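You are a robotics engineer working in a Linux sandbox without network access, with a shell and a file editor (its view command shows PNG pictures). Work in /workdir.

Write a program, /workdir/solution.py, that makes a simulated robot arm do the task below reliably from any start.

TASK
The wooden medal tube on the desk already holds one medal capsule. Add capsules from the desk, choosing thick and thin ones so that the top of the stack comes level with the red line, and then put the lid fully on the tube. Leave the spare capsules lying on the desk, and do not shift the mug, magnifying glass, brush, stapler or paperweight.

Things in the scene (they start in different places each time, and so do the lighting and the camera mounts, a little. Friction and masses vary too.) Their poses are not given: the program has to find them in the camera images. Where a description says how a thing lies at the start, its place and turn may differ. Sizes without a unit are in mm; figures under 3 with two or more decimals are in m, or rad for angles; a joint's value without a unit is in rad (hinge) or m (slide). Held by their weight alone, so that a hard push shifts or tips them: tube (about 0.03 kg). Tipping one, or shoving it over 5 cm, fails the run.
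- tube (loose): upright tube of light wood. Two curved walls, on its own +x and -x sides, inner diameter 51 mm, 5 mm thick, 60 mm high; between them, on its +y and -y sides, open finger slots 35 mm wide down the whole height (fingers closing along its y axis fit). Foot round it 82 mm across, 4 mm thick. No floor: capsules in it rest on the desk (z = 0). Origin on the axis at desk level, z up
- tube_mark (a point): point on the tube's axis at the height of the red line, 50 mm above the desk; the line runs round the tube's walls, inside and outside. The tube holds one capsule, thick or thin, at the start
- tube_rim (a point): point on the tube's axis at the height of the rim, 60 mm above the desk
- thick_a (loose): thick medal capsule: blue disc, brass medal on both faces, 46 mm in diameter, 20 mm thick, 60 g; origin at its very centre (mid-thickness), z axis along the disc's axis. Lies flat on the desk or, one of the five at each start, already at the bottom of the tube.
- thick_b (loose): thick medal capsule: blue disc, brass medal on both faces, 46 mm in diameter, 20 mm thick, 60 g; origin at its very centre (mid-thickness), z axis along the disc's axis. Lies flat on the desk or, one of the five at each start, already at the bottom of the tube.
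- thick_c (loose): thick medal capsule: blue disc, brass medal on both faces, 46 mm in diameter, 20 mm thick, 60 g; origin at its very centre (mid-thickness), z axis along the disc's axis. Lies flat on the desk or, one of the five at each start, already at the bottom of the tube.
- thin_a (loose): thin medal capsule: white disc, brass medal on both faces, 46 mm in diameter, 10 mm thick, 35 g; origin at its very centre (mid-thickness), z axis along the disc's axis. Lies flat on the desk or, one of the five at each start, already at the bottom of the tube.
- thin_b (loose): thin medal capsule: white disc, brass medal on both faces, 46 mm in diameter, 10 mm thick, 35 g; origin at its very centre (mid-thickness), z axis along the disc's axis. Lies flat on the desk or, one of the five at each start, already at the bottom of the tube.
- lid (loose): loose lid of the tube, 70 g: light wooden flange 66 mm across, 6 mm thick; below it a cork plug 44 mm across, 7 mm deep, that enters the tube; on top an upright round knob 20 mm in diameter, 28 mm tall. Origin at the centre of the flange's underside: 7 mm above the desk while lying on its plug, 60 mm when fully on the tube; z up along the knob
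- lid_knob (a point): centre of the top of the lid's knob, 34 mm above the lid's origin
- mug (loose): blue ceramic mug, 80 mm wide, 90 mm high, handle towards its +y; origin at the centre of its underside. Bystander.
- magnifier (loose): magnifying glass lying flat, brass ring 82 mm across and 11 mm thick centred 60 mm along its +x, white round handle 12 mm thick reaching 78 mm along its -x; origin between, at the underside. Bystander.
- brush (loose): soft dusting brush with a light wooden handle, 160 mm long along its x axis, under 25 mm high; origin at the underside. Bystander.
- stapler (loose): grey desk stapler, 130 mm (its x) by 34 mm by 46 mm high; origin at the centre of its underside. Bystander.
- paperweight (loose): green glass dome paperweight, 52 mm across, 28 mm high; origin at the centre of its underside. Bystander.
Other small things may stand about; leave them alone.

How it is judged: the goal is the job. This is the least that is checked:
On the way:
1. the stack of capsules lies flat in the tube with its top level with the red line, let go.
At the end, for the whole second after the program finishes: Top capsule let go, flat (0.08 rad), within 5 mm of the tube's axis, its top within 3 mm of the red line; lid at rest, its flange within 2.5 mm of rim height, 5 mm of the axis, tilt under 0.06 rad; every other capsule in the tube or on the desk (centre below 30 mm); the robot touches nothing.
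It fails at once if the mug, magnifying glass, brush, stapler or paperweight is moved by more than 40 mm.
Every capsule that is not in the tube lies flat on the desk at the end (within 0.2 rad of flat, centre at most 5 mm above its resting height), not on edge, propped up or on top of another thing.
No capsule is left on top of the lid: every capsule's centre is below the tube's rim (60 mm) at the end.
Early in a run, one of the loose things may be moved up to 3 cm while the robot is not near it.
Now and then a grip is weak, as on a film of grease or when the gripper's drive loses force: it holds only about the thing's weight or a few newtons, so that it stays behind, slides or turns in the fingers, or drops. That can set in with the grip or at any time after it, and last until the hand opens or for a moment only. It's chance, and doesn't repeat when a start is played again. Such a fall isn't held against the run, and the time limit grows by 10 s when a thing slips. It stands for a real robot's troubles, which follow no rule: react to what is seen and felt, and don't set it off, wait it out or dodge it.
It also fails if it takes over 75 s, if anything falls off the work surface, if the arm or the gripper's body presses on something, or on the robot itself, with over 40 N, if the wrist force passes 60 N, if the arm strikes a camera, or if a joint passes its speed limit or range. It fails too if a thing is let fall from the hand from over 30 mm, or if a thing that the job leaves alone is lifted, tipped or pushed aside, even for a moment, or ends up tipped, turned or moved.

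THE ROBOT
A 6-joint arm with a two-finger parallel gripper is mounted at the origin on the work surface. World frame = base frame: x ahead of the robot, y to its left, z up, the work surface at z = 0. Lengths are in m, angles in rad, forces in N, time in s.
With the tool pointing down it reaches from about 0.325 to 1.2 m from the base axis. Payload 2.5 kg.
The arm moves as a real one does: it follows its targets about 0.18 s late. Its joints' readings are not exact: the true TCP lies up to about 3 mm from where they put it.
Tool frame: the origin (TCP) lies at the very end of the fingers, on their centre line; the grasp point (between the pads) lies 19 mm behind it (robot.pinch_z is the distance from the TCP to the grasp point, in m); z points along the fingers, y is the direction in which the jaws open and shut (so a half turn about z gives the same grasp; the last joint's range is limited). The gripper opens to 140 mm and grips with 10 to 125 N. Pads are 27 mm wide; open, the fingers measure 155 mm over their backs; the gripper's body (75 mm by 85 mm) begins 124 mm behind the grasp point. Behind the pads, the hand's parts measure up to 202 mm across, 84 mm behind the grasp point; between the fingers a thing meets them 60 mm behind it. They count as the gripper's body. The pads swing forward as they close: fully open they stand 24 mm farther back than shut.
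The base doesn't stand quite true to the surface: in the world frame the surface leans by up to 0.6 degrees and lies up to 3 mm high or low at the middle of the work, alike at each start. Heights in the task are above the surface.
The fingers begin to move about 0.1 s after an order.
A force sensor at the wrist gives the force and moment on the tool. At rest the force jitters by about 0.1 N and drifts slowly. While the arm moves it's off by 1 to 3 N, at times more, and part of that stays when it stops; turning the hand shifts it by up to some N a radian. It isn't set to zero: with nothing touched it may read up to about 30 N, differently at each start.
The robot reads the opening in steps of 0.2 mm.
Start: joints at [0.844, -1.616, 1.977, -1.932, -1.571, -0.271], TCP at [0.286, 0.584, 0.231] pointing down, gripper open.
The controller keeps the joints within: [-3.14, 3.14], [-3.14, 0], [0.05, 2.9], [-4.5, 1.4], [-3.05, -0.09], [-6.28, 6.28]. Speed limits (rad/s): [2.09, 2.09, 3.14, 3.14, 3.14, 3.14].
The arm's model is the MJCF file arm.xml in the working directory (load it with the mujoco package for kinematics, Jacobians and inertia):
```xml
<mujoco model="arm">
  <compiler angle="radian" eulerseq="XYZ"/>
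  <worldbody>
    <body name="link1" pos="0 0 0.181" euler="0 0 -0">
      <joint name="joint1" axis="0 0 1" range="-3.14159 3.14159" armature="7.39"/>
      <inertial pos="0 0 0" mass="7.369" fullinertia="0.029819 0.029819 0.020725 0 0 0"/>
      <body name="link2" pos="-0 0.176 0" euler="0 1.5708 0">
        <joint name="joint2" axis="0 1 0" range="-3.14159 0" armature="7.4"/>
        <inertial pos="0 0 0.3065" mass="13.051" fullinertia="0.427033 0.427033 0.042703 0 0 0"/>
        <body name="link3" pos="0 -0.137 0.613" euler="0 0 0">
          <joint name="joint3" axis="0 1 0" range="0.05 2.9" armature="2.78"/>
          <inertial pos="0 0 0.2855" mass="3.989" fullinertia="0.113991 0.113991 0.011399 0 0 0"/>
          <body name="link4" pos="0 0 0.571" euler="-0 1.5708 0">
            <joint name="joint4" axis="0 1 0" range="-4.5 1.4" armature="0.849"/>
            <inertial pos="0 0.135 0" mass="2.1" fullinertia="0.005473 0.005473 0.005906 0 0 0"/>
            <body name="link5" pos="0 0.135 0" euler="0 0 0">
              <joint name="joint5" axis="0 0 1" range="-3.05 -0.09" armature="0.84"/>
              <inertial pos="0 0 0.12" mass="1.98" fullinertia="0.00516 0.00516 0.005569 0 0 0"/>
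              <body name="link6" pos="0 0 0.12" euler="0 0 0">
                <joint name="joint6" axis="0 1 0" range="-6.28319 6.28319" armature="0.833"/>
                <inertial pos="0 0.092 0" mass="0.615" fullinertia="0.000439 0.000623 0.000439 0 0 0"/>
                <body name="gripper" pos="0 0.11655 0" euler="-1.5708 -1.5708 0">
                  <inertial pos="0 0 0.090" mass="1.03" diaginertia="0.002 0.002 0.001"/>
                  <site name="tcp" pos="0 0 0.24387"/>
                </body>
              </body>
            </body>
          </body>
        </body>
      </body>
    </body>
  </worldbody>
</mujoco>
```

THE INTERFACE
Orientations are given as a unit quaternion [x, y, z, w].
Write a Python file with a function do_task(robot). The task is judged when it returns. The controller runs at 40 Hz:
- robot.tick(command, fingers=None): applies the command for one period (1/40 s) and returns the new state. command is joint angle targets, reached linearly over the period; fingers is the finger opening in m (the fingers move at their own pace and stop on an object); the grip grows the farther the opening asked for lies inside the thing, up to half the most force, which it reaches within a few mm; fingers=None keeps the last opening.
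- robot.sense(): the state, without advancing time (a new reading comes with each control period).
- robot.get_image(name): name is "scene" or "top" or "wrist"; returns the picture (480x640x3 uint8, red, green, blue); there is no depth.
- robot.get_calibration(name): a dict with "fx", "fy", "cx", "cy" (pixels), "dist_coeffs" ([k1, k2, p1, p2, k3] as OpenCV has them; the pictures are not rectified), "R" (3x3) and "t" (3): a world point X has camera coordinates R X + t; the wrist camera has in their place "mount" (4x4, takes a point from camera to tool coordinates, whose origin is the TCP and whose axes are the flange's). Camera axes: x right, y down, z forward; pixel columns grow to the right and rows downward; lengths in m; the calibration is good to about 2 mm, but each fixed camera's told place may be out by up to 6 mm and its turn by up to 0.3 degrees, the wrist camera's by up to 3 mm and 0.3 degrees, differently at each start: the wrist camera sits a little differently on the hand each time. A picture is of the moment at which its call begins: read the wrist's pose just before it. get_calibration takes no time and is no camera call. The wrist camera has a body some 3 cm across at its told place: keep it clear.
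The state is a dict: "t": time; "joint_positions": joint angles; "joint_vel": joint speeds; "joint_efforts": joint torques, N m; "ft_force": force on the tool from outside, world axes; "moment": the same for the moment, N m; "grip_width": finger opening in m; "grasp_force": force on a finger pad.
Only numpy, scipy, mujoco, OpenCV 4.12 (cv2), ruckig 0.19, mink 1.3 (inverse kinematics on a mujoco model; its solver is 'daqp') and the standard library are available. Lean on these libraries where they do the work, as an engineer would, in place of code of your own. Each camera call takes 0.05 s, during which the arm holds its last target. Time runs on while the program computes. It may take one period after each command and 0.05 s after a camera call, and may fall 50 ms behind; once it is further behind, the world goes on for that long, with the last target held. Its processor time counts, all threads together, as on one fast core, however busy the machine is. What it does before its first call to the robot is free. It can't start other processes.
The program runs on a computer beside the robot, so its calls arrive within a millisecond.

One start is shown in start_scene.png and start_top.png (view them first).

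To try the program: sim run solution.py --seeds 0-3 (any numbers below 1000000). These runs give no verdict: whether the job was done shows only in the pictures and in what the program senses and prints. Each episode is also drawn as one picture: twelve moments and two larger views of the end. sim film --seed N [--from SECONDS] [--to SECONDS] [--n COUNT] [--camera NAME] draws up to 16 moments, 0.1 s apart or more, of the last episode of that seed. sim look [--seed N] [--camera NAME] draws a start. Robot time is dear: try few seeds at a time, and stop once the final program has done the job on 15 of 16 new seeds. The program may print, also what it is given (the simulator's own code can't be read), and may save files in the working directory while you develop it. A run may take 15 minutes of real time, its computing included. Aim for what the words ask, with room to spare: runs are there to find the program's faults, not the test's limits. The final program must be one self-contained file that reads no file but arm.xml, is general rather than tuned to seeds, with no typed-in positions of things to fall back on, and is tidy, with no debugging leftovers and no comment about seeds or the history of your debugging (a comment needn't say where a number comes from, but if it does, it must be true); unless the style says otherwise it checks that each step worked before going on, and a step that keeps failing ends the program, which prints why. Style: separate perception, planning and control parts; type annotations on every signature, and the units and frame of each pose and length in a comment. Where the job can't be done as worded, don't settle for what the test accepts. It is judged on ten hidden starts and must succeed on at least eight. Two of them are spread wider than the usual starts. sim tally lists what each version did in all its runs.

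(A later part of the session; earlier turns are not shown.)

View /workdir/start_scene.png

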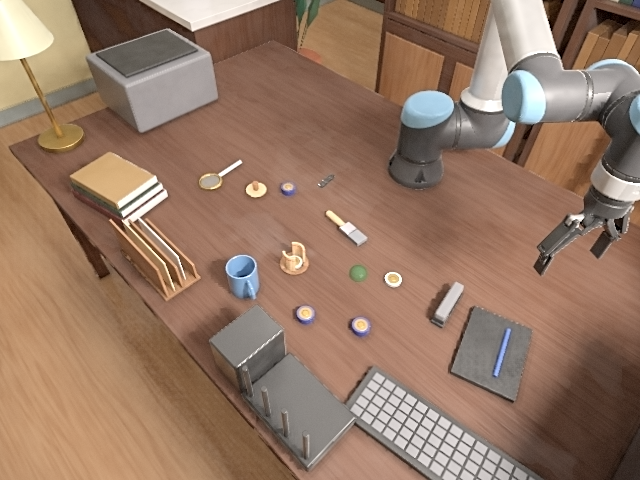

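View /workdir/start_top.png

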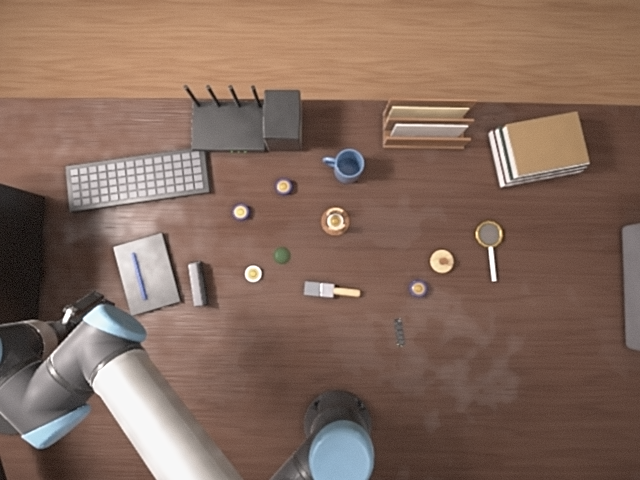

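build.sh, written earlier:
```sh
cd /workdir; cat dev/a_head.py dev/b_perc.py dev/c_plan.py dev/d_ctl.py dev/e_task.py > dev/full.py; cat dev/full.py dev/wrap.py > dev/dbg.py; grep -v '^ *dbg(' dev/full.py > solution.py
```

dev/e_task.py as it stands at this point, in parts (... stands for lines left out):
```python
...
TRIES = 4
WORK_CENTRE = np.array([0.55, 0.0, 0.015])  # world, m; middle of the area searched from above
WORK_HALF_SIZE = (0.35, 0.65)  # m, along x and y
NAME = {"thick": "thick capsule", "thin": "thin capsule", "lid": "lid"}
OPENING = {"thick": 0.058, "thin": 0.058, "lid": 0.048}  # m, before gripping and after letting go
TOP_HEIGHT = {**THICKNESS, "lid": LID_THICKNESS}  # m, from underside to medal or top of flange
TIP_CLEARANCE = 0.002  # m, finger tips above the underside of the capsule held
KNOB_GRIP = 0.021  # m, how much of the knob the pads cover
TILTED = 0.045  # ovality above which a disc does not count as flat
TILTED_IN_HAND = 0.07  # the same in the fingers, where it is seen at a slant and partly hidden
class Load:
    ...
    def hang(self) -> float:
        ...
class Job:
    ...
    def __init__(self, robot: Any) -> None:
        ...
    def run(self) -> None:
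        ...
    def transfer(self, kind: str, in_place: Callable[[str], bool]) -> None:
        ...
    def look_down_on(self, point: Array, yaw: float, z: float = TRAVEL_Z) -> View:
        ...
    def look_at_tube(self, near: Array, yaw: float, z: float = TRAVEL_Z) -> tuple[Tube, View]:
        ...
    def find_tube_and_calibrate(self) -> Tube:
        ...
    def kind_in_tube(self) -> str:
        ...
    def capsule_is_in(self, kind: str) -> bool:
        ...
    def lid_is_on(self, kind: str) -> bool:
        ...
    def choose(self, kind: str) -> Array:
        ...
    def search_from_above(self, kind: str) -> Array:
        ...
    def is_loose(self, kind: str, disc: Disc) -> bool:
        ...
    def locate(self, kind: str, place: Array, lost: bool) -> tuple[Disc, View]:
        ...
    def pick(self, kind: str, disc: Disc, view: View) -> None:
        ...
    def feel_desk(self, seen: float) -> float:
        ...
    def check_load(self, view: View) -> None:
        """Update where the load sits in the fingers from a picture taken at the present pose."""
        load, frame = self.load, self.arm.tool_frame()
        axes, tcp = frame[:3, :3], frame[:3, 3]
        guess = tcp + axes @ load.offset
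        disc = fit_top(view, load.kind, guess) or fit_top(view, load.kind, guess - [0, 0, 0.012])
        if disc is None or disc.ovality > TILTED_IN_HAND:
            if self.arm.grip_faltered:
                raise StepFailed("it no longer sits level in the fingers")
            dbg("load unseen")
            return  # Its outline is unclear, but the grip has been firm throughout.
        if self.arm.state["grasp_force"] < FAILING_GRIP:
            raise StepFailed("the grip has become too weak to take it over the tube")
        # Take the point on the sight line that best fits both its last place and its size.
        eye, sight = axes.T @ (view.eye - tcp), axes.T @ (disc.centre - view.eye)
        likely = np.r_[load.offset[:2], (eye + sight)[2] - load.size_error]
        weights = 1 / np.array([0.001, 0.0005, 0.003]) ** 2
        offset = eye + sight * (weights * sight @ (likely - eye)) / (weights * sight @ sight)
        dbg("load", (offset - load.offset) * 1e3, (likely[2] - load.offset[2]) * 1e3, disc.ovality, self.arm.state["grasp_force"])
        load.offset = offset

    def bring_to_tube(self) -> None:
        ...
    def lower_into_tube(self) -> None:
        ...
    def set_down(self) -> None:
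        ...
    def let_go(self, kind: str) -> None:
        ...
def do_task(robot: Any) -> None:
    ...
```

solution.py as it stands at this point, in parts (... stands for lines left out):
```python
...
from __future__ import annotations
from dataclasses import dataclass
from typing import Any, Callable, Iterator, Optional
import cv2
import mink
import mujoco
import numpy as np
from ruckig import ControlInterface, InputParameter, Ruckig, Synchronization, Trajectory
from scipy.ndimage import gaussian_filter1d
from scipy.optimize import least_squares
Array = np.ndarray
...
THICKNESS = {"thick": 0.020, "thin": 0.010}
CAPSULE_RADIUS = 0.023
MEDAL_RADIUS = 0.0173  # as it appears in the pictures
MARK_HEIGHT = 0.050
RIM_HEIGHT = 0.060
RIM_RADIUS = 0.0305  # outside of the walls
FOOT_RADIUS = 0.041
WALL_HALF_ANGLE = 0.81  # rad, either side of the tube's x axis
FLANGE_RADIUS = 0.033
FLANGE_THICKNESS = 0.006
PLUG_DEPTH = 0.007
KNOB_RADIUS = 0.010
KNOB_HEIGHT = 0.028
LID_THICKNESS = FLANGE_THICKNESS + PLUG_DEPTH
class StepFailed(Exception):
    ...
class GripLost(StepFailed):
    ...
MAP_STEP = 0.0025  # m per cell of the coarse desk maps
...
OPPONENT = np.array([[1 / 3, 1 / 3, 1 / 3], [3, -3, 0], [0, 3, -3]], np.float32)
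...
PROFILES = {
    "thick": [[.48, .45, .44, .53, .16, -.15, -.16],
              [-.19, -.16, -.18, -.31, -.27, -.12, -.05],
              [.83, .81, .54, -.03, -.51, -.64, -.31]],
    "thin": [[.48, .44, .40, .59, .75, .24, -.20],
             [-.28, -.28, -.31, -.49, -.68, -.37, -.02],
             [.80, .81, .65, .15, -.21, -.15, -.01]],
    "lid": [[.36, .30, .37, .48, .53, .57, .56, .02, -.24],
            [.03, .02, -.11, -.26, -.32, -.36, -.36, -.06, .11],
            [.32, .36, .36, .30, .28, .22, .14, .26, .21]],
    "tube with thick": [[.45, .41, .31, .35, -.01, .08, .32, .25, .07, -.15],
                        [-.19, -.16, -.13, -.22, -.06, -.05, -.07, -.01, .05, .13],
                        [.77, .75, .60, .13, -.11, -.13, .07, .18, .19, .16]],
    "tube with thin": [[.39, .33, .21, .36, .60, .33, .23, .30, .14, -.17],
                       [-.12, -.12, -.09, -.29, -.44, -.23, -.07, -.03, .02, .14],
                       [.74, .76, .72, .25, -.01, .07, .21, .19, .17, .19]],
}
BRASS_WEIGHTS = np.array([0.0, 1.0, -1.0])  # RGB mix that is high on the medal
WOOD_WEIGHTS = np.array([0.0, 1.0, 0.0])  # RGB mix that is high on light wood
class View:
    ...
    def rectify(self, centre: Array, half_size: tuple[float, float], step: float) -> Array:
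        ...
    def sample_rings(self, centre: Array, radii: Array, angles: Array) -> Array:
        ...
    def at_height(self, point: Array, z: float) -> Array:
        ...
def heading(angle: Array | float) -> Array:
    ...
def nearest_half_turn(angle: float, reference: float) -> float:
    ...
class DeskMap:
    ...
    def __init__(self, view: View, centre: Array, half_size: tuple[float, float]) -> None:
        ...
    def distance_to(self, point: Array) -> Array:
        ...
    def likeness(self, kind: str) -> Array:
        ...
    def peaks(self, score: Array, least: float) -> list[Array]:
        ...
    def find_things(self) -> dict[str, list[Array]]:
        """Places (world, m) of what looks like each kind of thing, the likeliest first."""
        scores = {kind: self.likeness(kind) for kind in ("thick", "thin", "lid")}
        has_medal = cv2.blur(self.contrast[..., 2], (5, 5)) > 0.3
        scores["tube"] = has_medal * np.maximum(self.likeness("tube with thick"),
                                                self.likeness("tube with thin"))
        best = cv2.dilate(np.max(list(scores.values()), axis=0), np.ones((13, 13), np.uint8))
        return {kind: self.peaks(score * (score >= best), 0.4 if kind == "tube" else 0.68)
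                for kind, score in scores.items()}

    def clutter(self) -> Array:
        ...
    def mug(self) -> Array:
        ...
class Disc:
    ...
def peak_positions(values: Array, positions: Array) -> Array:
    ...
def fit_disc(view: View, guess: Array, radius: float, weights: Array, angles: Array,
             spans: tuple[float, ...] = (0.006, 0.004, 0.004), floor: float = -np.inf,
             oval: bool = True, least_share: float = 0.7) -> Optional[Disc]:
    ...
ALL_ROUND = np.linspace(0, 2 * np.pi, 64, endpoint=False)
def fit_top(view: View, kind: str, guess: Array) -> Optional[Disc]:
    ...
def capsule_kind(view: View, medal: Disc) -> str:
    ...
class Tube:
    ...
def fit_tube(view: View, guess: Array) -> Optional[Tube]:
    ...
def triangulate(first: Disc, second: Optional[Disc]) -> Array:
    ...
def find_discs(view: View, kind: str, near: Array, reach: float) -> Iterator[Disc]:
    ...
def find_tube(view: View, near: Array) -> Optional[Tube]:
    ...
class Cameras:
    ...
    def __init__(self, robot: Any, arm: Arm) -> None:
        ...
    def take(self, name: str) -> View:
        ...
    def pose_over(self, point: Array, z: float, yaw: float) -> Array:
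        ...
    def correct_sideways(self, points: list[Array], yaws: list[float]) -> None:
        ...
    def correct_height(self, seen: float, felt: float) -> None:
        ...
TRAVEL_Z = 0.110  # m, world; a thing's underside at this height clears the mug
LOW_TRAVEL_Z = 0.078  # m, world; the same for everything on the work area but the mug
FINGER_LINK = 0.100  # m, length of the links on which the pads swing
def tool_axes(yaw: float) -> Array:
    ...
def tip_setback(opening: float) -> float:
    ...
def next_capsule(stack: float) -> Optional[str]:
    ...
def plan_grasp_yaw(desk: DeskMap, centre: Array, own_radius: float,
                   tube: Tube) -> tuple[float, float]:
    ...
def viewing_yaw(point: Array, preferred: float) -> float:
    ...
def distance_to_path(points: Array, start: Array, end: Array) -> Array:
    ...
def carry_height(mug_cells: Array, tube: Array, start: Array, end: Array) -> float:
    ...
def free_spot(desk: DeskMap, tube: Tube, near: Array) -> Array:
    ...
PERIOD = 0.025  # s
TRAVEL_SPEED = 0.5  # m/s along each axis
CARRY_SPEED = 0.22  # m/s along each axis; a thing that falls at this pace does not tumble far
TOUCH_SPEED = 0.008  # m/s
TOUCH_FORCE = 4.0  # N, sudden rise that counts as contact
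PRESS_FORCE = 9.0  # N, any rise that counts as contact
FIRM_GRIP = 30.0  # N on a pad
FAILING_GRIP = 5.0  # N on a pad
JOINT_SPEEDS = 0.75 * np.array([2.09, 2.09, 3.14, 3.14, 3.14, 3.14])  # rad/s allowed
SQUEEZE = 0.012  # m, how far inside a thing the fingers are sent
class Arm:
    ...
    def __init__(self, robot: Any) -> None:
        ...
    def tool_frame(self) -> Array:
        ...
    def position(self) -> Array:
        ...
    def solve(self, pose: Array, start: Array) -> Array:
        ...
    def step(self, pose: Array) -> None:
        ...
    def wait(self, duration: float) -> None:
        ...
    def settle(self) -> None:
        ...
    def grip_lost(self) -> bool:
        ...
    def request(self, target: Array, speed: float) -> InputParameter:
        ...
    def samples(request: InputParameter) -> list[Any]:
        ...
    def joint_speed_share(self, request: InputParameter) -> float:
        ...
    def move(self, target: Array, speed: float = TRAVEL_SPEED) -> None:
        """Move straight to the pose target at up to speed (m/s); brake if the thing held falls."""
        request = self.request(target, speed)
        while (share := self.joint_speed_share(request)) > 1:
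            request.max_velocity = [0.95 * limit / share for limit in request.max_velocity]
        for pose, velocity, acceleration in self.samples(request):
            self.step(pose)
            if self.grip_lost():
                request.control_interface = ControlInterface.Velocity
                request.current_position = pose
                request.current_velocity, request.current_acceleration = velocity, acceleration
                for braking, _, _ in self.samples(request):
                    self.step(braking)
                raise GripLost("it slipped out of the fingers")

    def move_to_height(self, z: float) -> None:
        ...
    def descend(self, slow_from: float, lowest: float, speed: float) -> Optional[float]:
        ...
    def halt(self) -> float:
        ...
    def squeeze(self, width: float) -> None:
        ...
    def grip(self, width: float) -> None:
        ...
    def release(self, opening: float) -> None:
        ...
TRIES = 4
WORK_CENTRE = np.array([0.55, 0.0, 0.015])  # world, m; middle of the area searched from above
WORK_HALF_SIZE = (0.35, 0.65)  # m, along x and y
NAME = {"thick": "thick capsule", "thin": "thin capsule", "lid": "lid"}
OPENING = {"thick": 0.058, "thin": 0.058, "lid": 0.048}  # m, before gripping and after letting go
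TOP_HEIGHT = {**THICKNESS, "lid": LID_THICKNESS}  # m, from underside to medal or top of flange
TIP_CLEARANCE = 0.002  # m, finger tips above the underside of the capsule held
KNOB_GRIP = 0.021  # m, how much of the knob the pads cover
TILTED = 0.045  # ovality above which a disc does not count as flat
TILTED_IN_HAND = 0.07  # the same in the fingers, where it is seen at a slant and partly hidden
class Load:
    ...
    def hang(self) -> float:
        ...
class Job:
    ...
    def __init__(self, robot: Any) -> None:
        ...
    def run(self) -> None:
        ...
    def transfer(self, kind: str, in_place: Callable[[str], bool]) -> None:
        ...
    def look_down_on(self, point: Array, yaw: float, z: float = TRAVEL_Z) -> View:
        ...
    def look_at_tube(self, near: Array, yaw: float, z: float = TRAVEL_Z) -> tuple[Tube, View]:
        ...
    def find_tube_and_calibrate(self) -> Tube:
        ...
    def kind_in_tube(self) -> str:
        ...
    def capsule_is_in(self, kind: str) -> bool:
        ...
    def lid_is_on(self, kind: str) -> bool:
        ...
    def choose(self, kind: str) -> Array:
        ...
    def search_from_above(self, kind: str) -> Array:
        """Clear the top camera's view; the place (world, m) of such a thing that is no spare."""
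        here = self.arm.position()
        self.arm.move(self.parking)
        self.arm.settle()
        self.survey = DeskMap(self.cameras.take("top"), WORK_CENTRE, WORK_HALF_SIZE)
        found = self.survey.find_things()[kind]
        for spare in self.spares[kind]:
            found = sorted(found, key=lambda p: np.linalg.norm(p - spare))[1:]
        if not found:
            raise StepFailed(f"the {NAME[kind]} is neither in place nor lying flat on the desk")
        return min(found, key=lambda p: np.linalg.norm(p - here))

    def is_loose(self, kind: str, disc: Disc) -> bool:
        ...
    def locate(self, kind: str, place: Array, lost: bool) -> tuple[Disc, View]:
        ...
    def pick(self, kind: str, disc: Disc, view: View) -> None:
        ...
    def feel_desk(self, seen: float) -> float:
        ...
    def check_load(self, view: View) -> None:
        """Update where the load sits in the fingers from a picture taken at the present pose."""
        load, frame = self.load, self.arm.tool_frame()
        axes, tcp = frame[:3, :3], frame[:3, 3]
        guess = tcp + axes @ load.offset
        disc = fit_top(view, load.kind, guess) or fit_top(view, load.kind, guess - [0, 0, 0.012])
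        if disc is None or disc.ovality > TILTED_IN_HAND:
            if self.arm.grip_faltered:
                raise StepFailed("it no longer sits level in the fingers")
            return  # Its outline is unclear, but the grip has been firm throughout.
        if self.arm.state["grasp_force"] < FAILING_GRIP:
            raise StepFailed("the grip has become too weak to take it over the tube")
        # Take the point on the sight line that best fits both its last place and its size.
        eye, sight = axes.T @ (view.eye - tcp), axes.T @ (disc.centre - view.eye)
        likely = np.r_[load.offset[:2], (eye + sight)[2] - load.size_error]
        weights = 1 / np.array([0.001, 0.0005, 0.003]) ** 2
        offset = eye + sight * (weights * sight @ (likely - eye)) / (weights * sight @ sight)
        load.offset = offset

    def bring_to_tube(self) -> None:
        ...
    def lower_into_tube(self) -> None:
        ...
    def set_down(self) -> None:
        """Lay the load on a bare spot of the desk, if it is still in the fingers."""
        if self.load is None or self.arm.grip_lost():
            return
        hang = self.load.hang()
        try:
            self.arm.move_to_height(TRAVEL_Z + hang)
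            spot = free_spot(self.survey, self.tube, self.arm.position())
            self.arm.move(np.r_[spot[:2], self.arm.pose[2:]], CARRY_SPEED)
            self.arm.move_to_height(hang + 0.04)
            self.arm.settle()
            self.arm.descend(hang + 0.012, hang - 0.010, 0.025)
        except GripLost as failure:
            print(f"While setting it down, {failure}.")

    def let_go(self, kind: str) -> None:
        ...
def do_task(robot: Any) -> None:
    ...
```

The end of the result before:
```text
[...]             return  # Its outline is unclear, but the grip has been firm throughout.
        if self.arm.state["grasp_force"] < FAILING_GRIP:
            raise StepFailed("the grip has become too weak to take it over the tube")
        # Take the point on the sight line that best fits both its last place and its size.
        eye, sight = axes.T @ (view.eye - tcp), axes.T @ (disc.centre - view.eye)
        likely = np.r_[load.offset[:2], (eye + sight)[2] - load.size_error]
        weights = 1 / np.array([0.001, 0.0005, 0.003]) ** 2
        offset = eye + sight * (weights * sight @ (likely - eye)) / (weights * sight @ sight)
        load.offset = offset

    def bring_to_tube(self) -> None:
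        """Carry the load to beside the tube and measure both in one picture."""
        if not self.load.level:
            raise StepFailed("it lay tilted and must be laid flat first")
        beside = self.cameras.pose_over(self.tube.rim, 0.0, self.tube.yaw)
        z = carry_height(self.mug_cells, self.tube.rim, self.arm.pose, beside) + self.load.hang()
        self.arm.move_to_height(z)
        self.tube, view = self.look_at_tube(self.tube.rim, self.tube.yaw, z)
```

```bash
cd /workdir; python - <<'E'
exec(open('dev/ed.py').read())
rep('d_ctl','''        while (share := self.joint_speed_share(request)) > 1:
            request.max_velocity = [0.95 * limit / share for limit in request.max_velocity]
''','''        while (share := self.joint_speed_share(request)) > 1:
            request.max_velocity = [0.95 * limit / share for limit in request.max_velocity]
            if request.max_velocity[0] < 0.2 * speed:
                raise StepFailed("the way there leads out of the arm's reach")
''')
rep('e_task','''            self.arm.move_to_height(TRAVEL_Z + hang)
            spot = free_spot(self.survey, self.tube, self.arm.position())
''','''            here = self.arm.position()
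            spot = free_spot(self.survey, self.tube, here)
            self.arm.move_to_height(carry_height(self.mug_cells, self.tube.rim, here, spot) + hang)
''')
rep('e_task','''        offset = eye + sight * (weights * sight @ (likely - eye)) / (weights * sight @ sight)
''','''        load.offset = eye + sight * (weights * sight @ (likely - eye)) / (weights * sight @ sight)
''')
span('e_task','        dbg("load", (offset','\n    def bring','''        dbg("load", load.offset * 1e3, disc.ovality, self.arm.state["grasp_force"])
''')
E
sh dev/build.sh; cat > dev/t10.py <<'E'
exec(open('dev/ld.py').read())
import glob
rng=np.random.default_rng(0); ratios=[]; bad=0;n=0;errs=[]
for f in glob.glob('dev/rec/*.pkl'):
    V,L=load(f[8:-4]); v=V[3][2]; T=fit_tube(v,np.r_[v.eye[:2],.06])
    if T is None: print('skip',f); continue
    for nme,t,v,p in V[1:]:
        if nme!='wrist' or p[2]<.07: continue
        for k,z in (('thick',.02),('thin',.01)):
            D=fit_top(v,k,np.r_[v.eye[:2],z]) 
            if D is None:
                M=DeskMap(v,np.r_[v.eye[:2],z],(.12,.12)); D=next((d for d in (fit_top(v,k,q) for q in M.peaks(M.likeness(k),.55)) if d),None)
            if D: r=np.median(v.sample_rings(D.centre,np.array([.0195,.0205]),ALL_ROUND),axis=(0,1)); ratios.append(r[2]/r[1])
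        d=np.linalg.norm((v.eye-T.rim)[:2])
        if d<.08 and t<30:
            a=rng.uniform(0,6.3); g=T.rim+heading(a)*rng.uniform(.015,.045); R=find_tube(v,g); n+=1
            errs.append((d*1e3,np.nan if R is None else np.linalg.norm((R.rim-T.rim)[:2])*1e3))
r=np.sort(ratios); print(len(r),r[r<1.15][-5:],r[r>1.15][:5])
e=np.array(errs); near=e[e[:,0]<20,1]; far=e[e[:,0]>=20,1]; print(len(near),np.isnan(near).sum(),np.sort(near[~np.isnan(near)])[-12:]); print(len(far),np.isnan(far).sum(),np.sort(far[~np.isnan(far)])[-8:])
E
python dev/t10.py
```

```text
366 [0.99 0.99 1.   1.   1.  ] [1.33 1.33 1.34 1.34 1.34]
91 0 [2.12 2.2  2.99 3.11 3.12 3.13 3.28 3.37 3.43 3.63 3.72 4.03]
13 0 [0.69 1.6  1.66 1.66 1.8  1.93 2.   2.01]
```

```bash
cd /workdir; grep -n -i -E 'dbg|seed' solution.py; awk 'length>100' solution.py; md5sum solution.py; sim run solution.py --seeds 5000-5007 | tee dev/f1.txt
```

```text
37c22bd2e62b6475ab7906ccc1e6a5ff  solution.py
seed 5000: ran (48.43 s, 0.12 s of it while the program computed)
  peaks (forces smoothed over 0.04 s; joint_speed as a share of its limit): {'wrist_N': 15.5, 'joint_speed': 0.63}
  printed:
    Added a thick capsule; the stack is 30 mm high.
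    Added a thick capsule; the stack is 50 mm high.
    Done: the stack is level with the line and the lid is on.
seed 5001: ran (48.53 s, 0.13 s of it while the program computed)
  peaks (forces smoothed over 0.04 s; joint_speed as a share of its limit): {'wrist_N': 15.75, 'joint_speed': 0.63}
  printed:
    Added a thick capsule; the stack is 40 mm high.
    The grip is weak; gripping again.
    Added a thin capsule; the stack is 50 mm high.
    Done: the stack is level with the line and the lid is on.
seed 5002: ran (47.45 s, 0.12 s of it while the program computed)
  peaks (forces smoothed over 0.04 s; joint_speed as a share of its limit): {'wrist_N': 11.57, 'joint_speed': 0.64}
  printed:
    Added a thick capsule; the stack is 30 mm high.
    Added a thick capsule; the stack is 50 mm high.
    Done: the stack is level with the line and the lid is on.
seed 5003: ran (45.82 s, 0.12 s of it while the program computed)
  peaks (forces smoothed over 0.04 s; joint_speed as a share of its limit): {'wrist_N': 12.13, 'joint_speed': 0.66}
  printed:
    Added a thick capsule; the stack is 30 mm high.
    Added a thick capsule; the stack is 50 mm high.
    Done: the stack is level with the line and the lid is on.
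seed 5004: ran (45.74 s, 0.12 s of it while the program computed)
  peaks (forces smoothed over 0.04 s; joint_speed as a share of its limit): {'wrist_N': 18.76, 'joint_speed': 0.59}
  printed:
    Added a thick capsule; the stack is 40 mm high.
    Added a thin capsule; the stack is 50 mm high.
    Done: the stack is level with the line and the lid is on.
seed 5005: ran (46.83 s, 0.12 s of it while the program computed)
  peaks (forces smoothed over 0.04 s; joint_speed as a share of its limit): {'wrist_N': 17.99, 'joint_speed': 0.59}
  printed:
    Added a thick capsule; the stack is 40 mm high.
    Added a thin capsule; the stack is 50 mm high.
    The grip is weak; gripping again.
    Done: the stack is level with the line and the lid is on.
seed 5006: ran (45.89 s, 0.19 s of it while the program computed)
  peaks (forces smoothed over 0.04 s; joint_speed as a share of its limit): {'wrist_N': 13.8, 'joint_speed': 0.58}
  printed:
    Added a thick capsule; the stack is 30 mm high.
    Added a thick capsule; the stack is 50 mm high.
    Done: the stack is level with the line and the lid is on.
seed 5007: ran (46.9 s, 0.12 s of it while the program computed)
  peaks (forces smoothed over 0.04 s; joint_speed as a share of its limit): {'wrist_N': 18.97, 'joint_speed': 0.58}
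  printed:
    Added a thick capsule; the stack is 30 mm high.
    Added a thick capsule; the stack is 50 mm high.
    Done: the stack is level with the line and the lid is on.
seed 5000 drawn, picture: /workdir/pics/film_30_5000.png
seed 5001 drawn, picture: /workdir/pics/film_30_5001.png
seed 5002 drawn, picture: /workdir/pics/film_30_5002.png
seed 5003 drawn, picture: /workdir/pics/film_30_5003.png
seed 5004 drawn, picture: /workdir/pics/film_30_5004.png
seed 5005 drawn, picture: /workdir/pics/film_30_5005.png
seed 5006 drawn, picture: /workdir/pics/film_30_5006.png
seed 5007 drawn, picture: /workdir/pics/film_30_5007.png
8 run
```

```bash
cd /workdir; sim run solution.py --seeds 5008-5015 | tee dev/f2.txt | grep -v drawn; cat > dev/ends.py <<'E'
import cv2,numpy as np,glob
for b in (0,1):
    I=[]
    for s in range(5000+8*b,5008+8*b):
        f=cv2.imread(sorted(glob.glob(f'pics/film_*_{s}.png'))[-1]); first=cv2.resize(f[0:225,0:300],(400,300)); last=cv2.resize(f[450:675,900:1200],(400,300))
        I.append(np.hstack([first,last,f[700:1000,100:500],f[745:1045,650:1150]]))
    cv2.imwrite(f'm{b}.png',np.vstack(I))
E
python dev/ends.py
```

View /workdir/m0.png

View /workdir/m1.png

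```text
seed 5008: ran (62.23 s, 0.16 s of it while the program computed)
  peaks (forces smoothed over 0.04 s; joint_speed as a share of its limit): {'wrist_N': 24.89, 'joint_speed': 0.58}
  printed:
    Added a thick capsule; the stack is 40 mm high.
    Added a thin capsule; the stack is 50 mm high.
    The grip is weak; gripping again.
    The lid: it caught on the rim.
    Done: the stack is level with the line and the lid is on.
seed 5009: ran (49.2 s, 0.15 s of it while the program computed)
  peaks (forces smoothed over 0.04 s; joint_speed as a share of its limit): {'wrist_N': 15.25, 'joint_speed': 0.71}
  printed:
    The grip is weak; gripping again.
    The grip is weak; gripping again.
    Added a thick capsule; the stack is 40 mm high.
    Added a thin capsule; the stack is 50 mm high.
    Done: the stack is level with the line and the lid is on.
seed 5010: ran (47.65 s, 0.15 s of it while the program computed)
  peaks (forces smoothed over 0.04 s; joint_speed as a share of its limit): {'wrist_N': 14.57, 'joint_speed': 0.68}
  printed:
    Added a thick capsule; the stack is 30 mm high.
    Added a thick capsule; the stack is 50 mm high.
    Done: the stack is level with the line and the lid is on.
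seed 5011: ran (46.3 s, 0.15 s of it while the program computed)
  peaks (forces smoothed over 0.04 s; joint_speed as a share of its limit): {'wrist_N': 15.59, 'joint_speed': 0.67}
  printed:
    Added a thick capsule; the stack is 40 mm high.
    Added a thin capsule; the stack is 50 mm high.
    Done: the stack is level with the line and the lid is on.
seed 5012: ran (47.76 s, 0.11 s of it while the program computed)
  peaks (forces smoothed over 0.04 s; joint_speed as a share of its limit): {'wrist_N': 10.69, 'joint_speed': 0.57}
  printed:
    Added a thick capsule; the stack is 40 mm high.
    The grip is weak; gripping again.
    Added a thin capsule; the stack is 50 mm high.
    Done: the stack is level with the line and the lid is on.
seed 5013: ran (46.55 s, 0.12 s of it while the program computed)
  peaks (forces smoothed over 0.04 s; joint_speed as a share of its limit): {'wrist_N': 16.5, 'joint_speed': 0.65}
  printed:
    Added a thick capsule; the stack is 40 mm high.
    Added a thin capsule; the stack is 50 mm high.
    Done: the stack is level with the line and the lid is on.
seed 5014: ran (51.7 s, 0.12 s of it while the program computed)
  peaks (forces smoothed over 0.04 s; joint_speed as a share of its limit): {'wrist_N': 23.84, 'joint_speed': 0.57}
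  printed:
    The grip is weak; gripping again.
    Added a thick capsule; the stack is 30 mm high.
    Added a thick capsule; the stack is 50 mm high.
    Done: the stack is level with the line and the lid is on.
seed 5015: ran (3.95 s, 0.12 s of it while the program computed)
  peaks (forces smoothed over 0.04 s; joint_speed as a share of its limit): {'wrist_N': 2.23, 'joint_speed': 0.58}
  printed:
    Gave up: the tube was not found.
8 run
```

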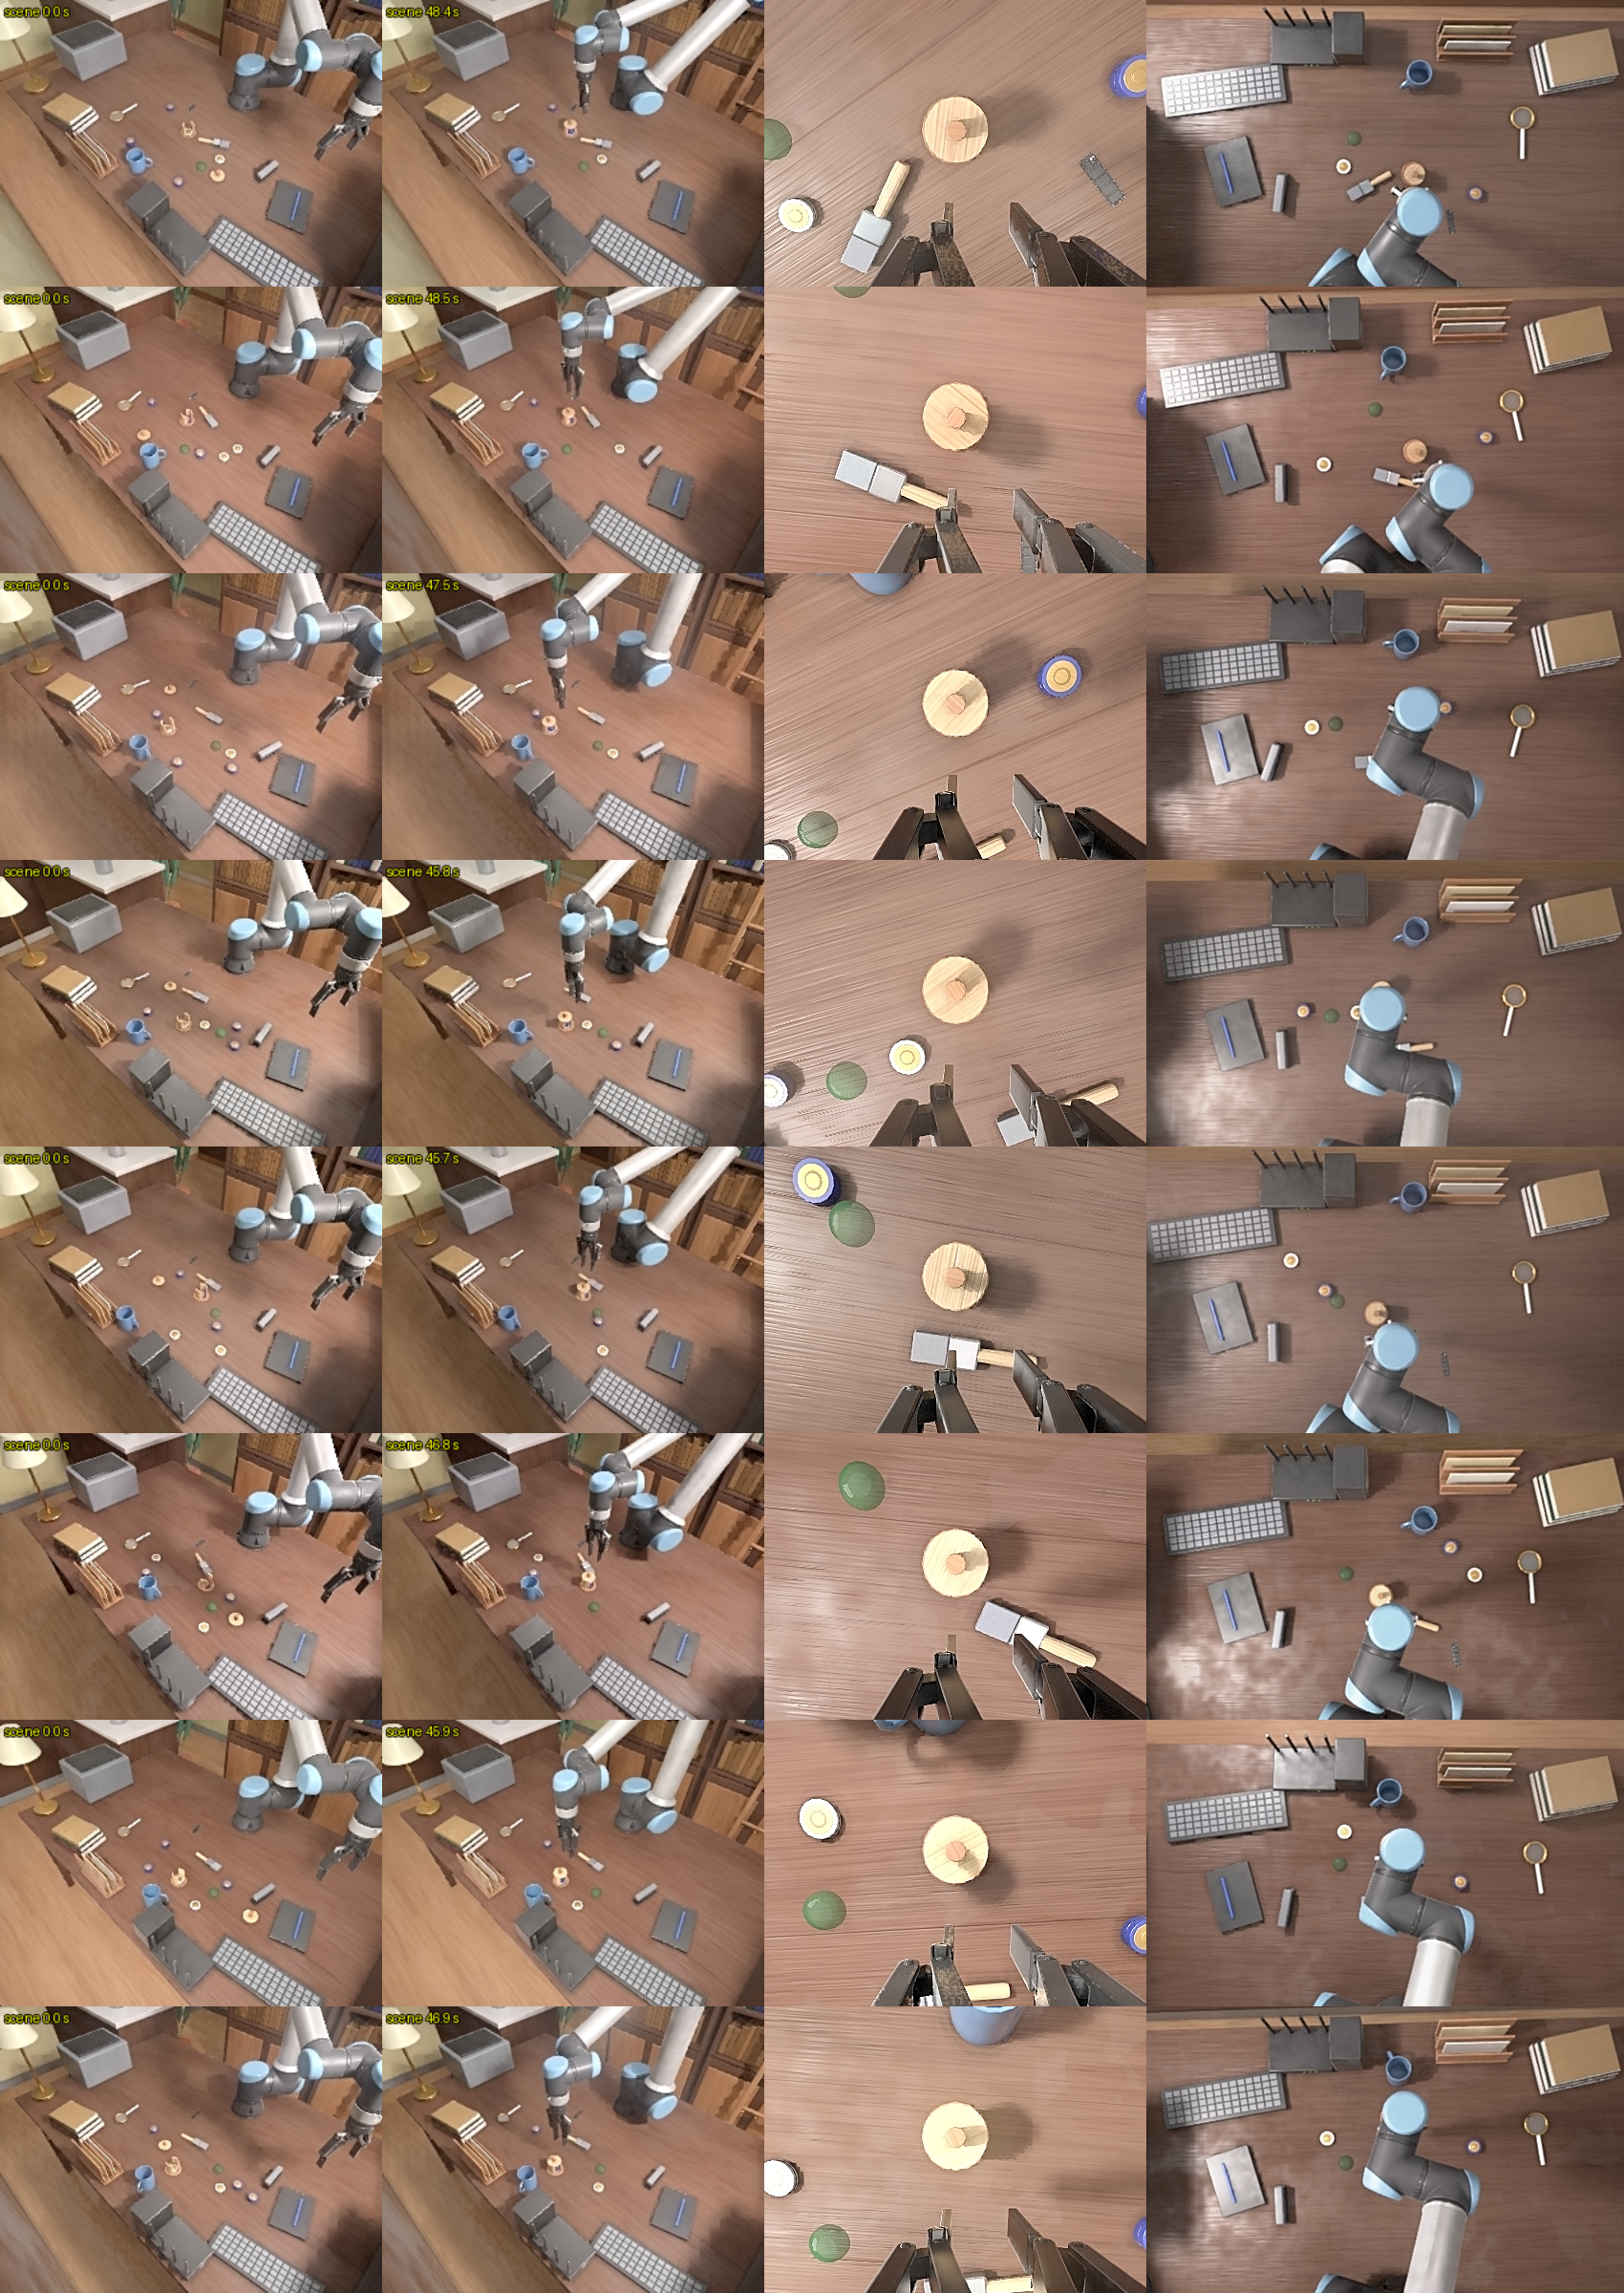

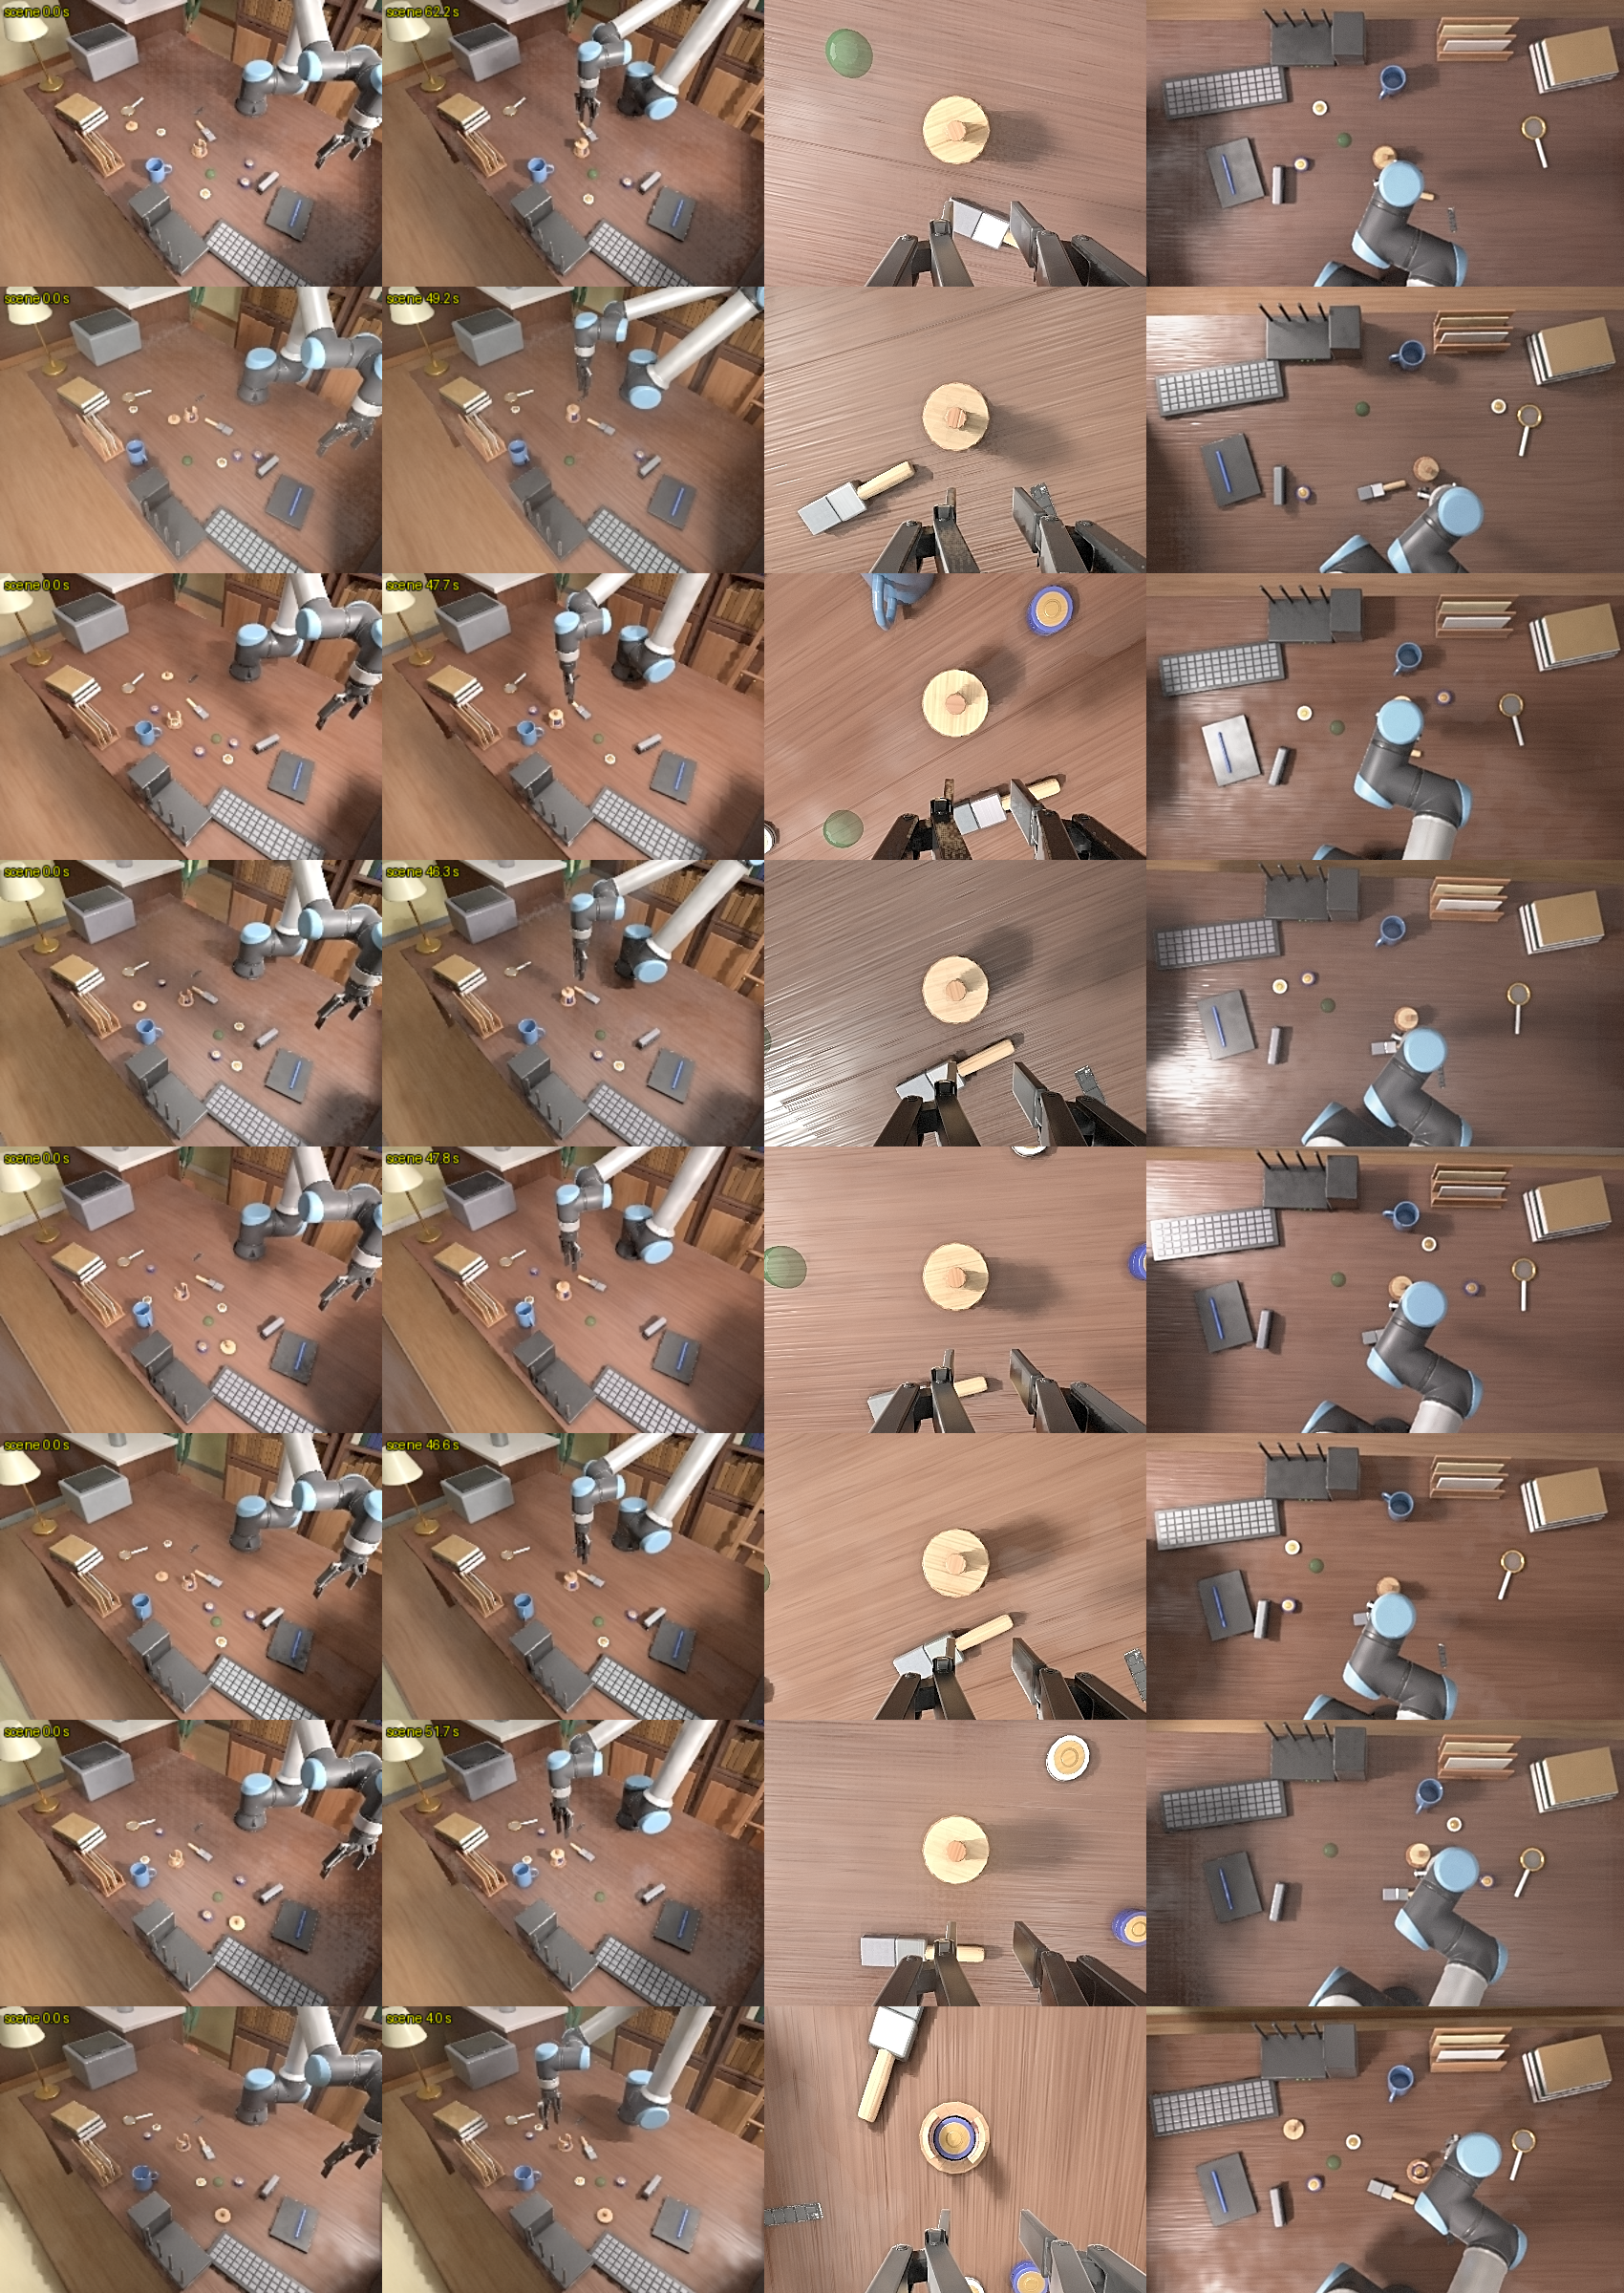

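```bash
cd /workdir; a=$(sim film --seed 5008 --from 39 --to 51 --n 16 --camera wrist | awk '{print $2}'); cp $a m1.png; cat > dev/t11.py <<'E'
exec(open('dev/ld.py').read())
import glob
f=cv2.imread(glob.glob('pics/film_*_5015.png')[0])[675:,:600]; img=np.ascontiguousarray(cv2.resize(f,(640,480),interpolation=cv2.INTER_CUBIC)[:,:,::-1])
v0=load('1788')[0][1][2]; v=View(img,v0.matrix,v0.distortion,v0.rotation,v0.eye)
M=DeskMap(v,np.r_[v.eye[:2],.02],(.1,.1)); g=M.peaks(M.likeness('tube with thick'),.2)[0]; g[2]=.06
print(find_tube(v,g)); print(v.sample_rings(g,np.array([.0285]),ALL_ROUND)[:,0,1].round())
sheet([v.rectify(g,(.05,.05),.0002)],1)
E
python dev/t11.py; md5sum solution.py; sim tally | tail -25
```

View /workdir/m.png

View /workdir/m1.png

```text
Tube(rim=array([0.56, 0.01, 0.06]), yaw=0.3669232299680965)
[201. 211. 205. 190. 182. 192. 191. 217. 211. 213. 215. 228. 208. 214. 216. 228. 220. 223. 217. 219. 209. 218. 216. 214. 219. 223. 216. 220. 205. 206. 210. 215. 191. 195. 209. 199. 212. 218. 205.
 220. 214. 215. 217. 207. 190. 152. 156. 155. 161. 158. 152. 153. 152. 144. 129. 174. 146. 169. 141. 129. 151.  90. 106. 198.]
37c22bd2e62b6475ab7906ccc1e6a5ff  solution.py
versions 1-1: 1 runs
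version 2, dev/p1.py: 1 runs, on seeds 1; peak wrist force 21 N, highest fall 0 mm, largest shift of a thing to be left alone 0 mm
version 3, dev/dbg.py: 1 runs, on seeds 1; peak wrist force 31 N, highest fall 1 mm, largest shift of a thing to be left alone 0 mm
version 4, dev/dbg.py: 1 runs, on seeds 1; peak wrist force 25 N, highest fall 0 mm, largest shift of a thing to be left alone 0 mm
version 5, dev/dbg.py: 4 runs, on seeds 2-5; peak wrist force 19 N, highest fall 0 mm, largest shift of a thing to be left alone 0 mm
version 6, dev/dbg.py: 2 runs, on seeds 36-37; peak wrist force 13 N, highest fall 0 mm, largest shift of a thing to be left alone 0 mm
version 7, dev/drop1.py: 1 runs, on seeds 6; peak wrist force 16 N, highest fall 46 mm, largest shift of a thing to be left alone 0 mm
version 8, dev/drop2.py: 1 runs, on seeds 7; peak wrist force 10 N, highest fall 12 mm, largest shift of a thing to be left alone 0 mm
version 9, dev/dbg.py: 7 runs, on seeds 8-14; peak wrist force 18 N, highest fall 0 mm, largest shift of a thing to be left alone 0 mm
version 10, dev/drop1.py: 1 runs, on seeds 6; peak wrist force 16 N, highest fall 52 mm, largest shift of a thing to be left alone 0 mm
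version 11, dev/drop2.py: 1 runs, on seeds 15; peak wrist force 20 N, highest fall 6 mm, largest shift of a thing to be left alone 0 mm
version 12, dev/drop3.py: 1 runs, on seeds 16; peak wrist force 15 N, highest fall 8 mm, largest shift of a thing to be left alone 0 mm
version 13, solution.py as it stands: 16 runs, on seeds 5000-5015; peak wrist force 25 N, highest fall 0 mm, largest shift of a thing to be left alone 0 mm
```

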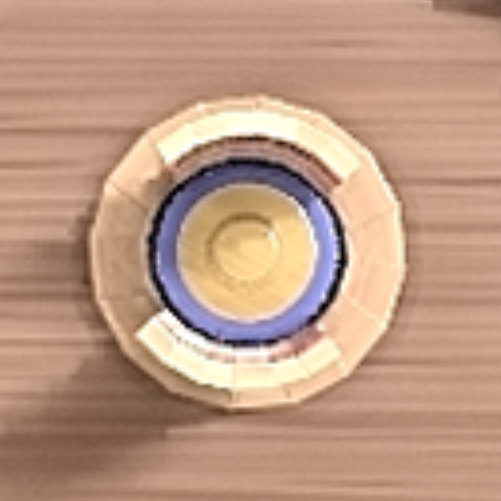

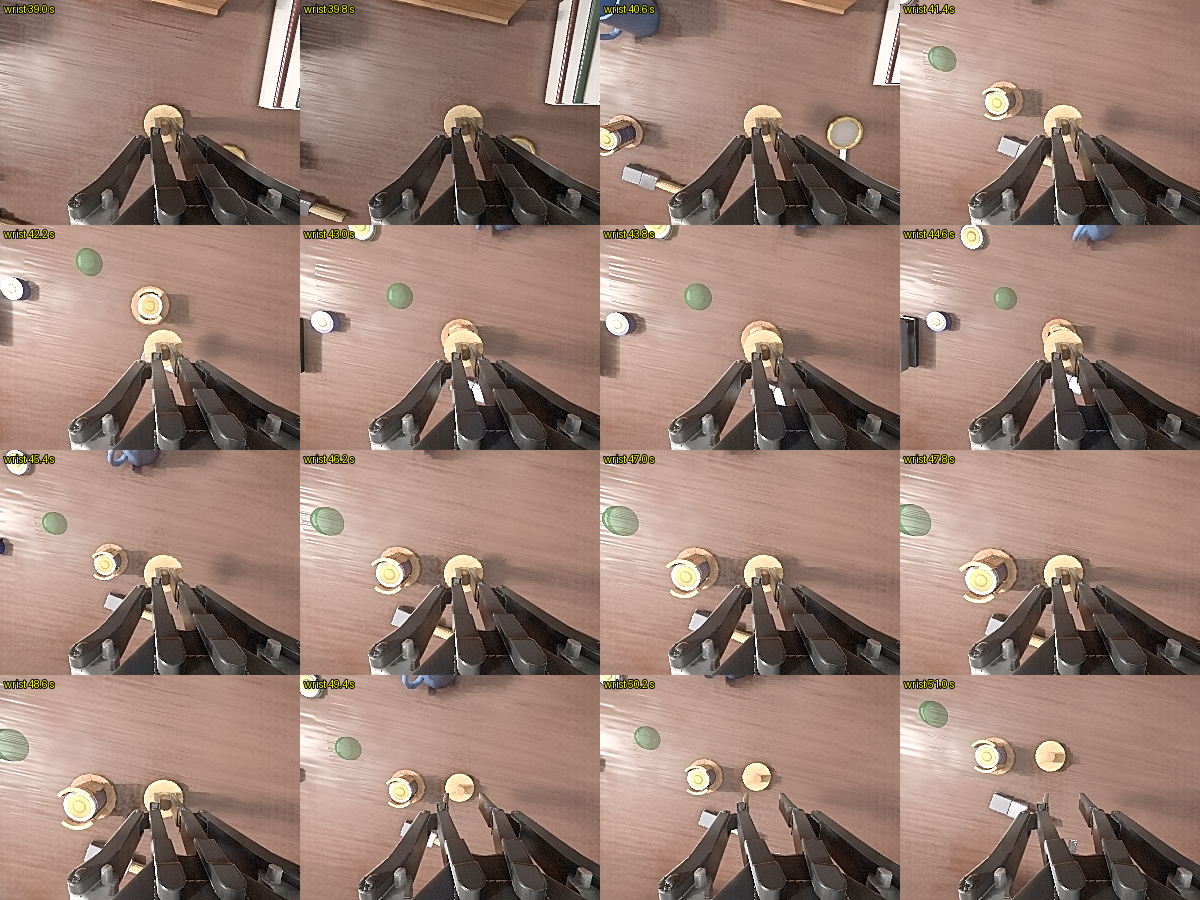

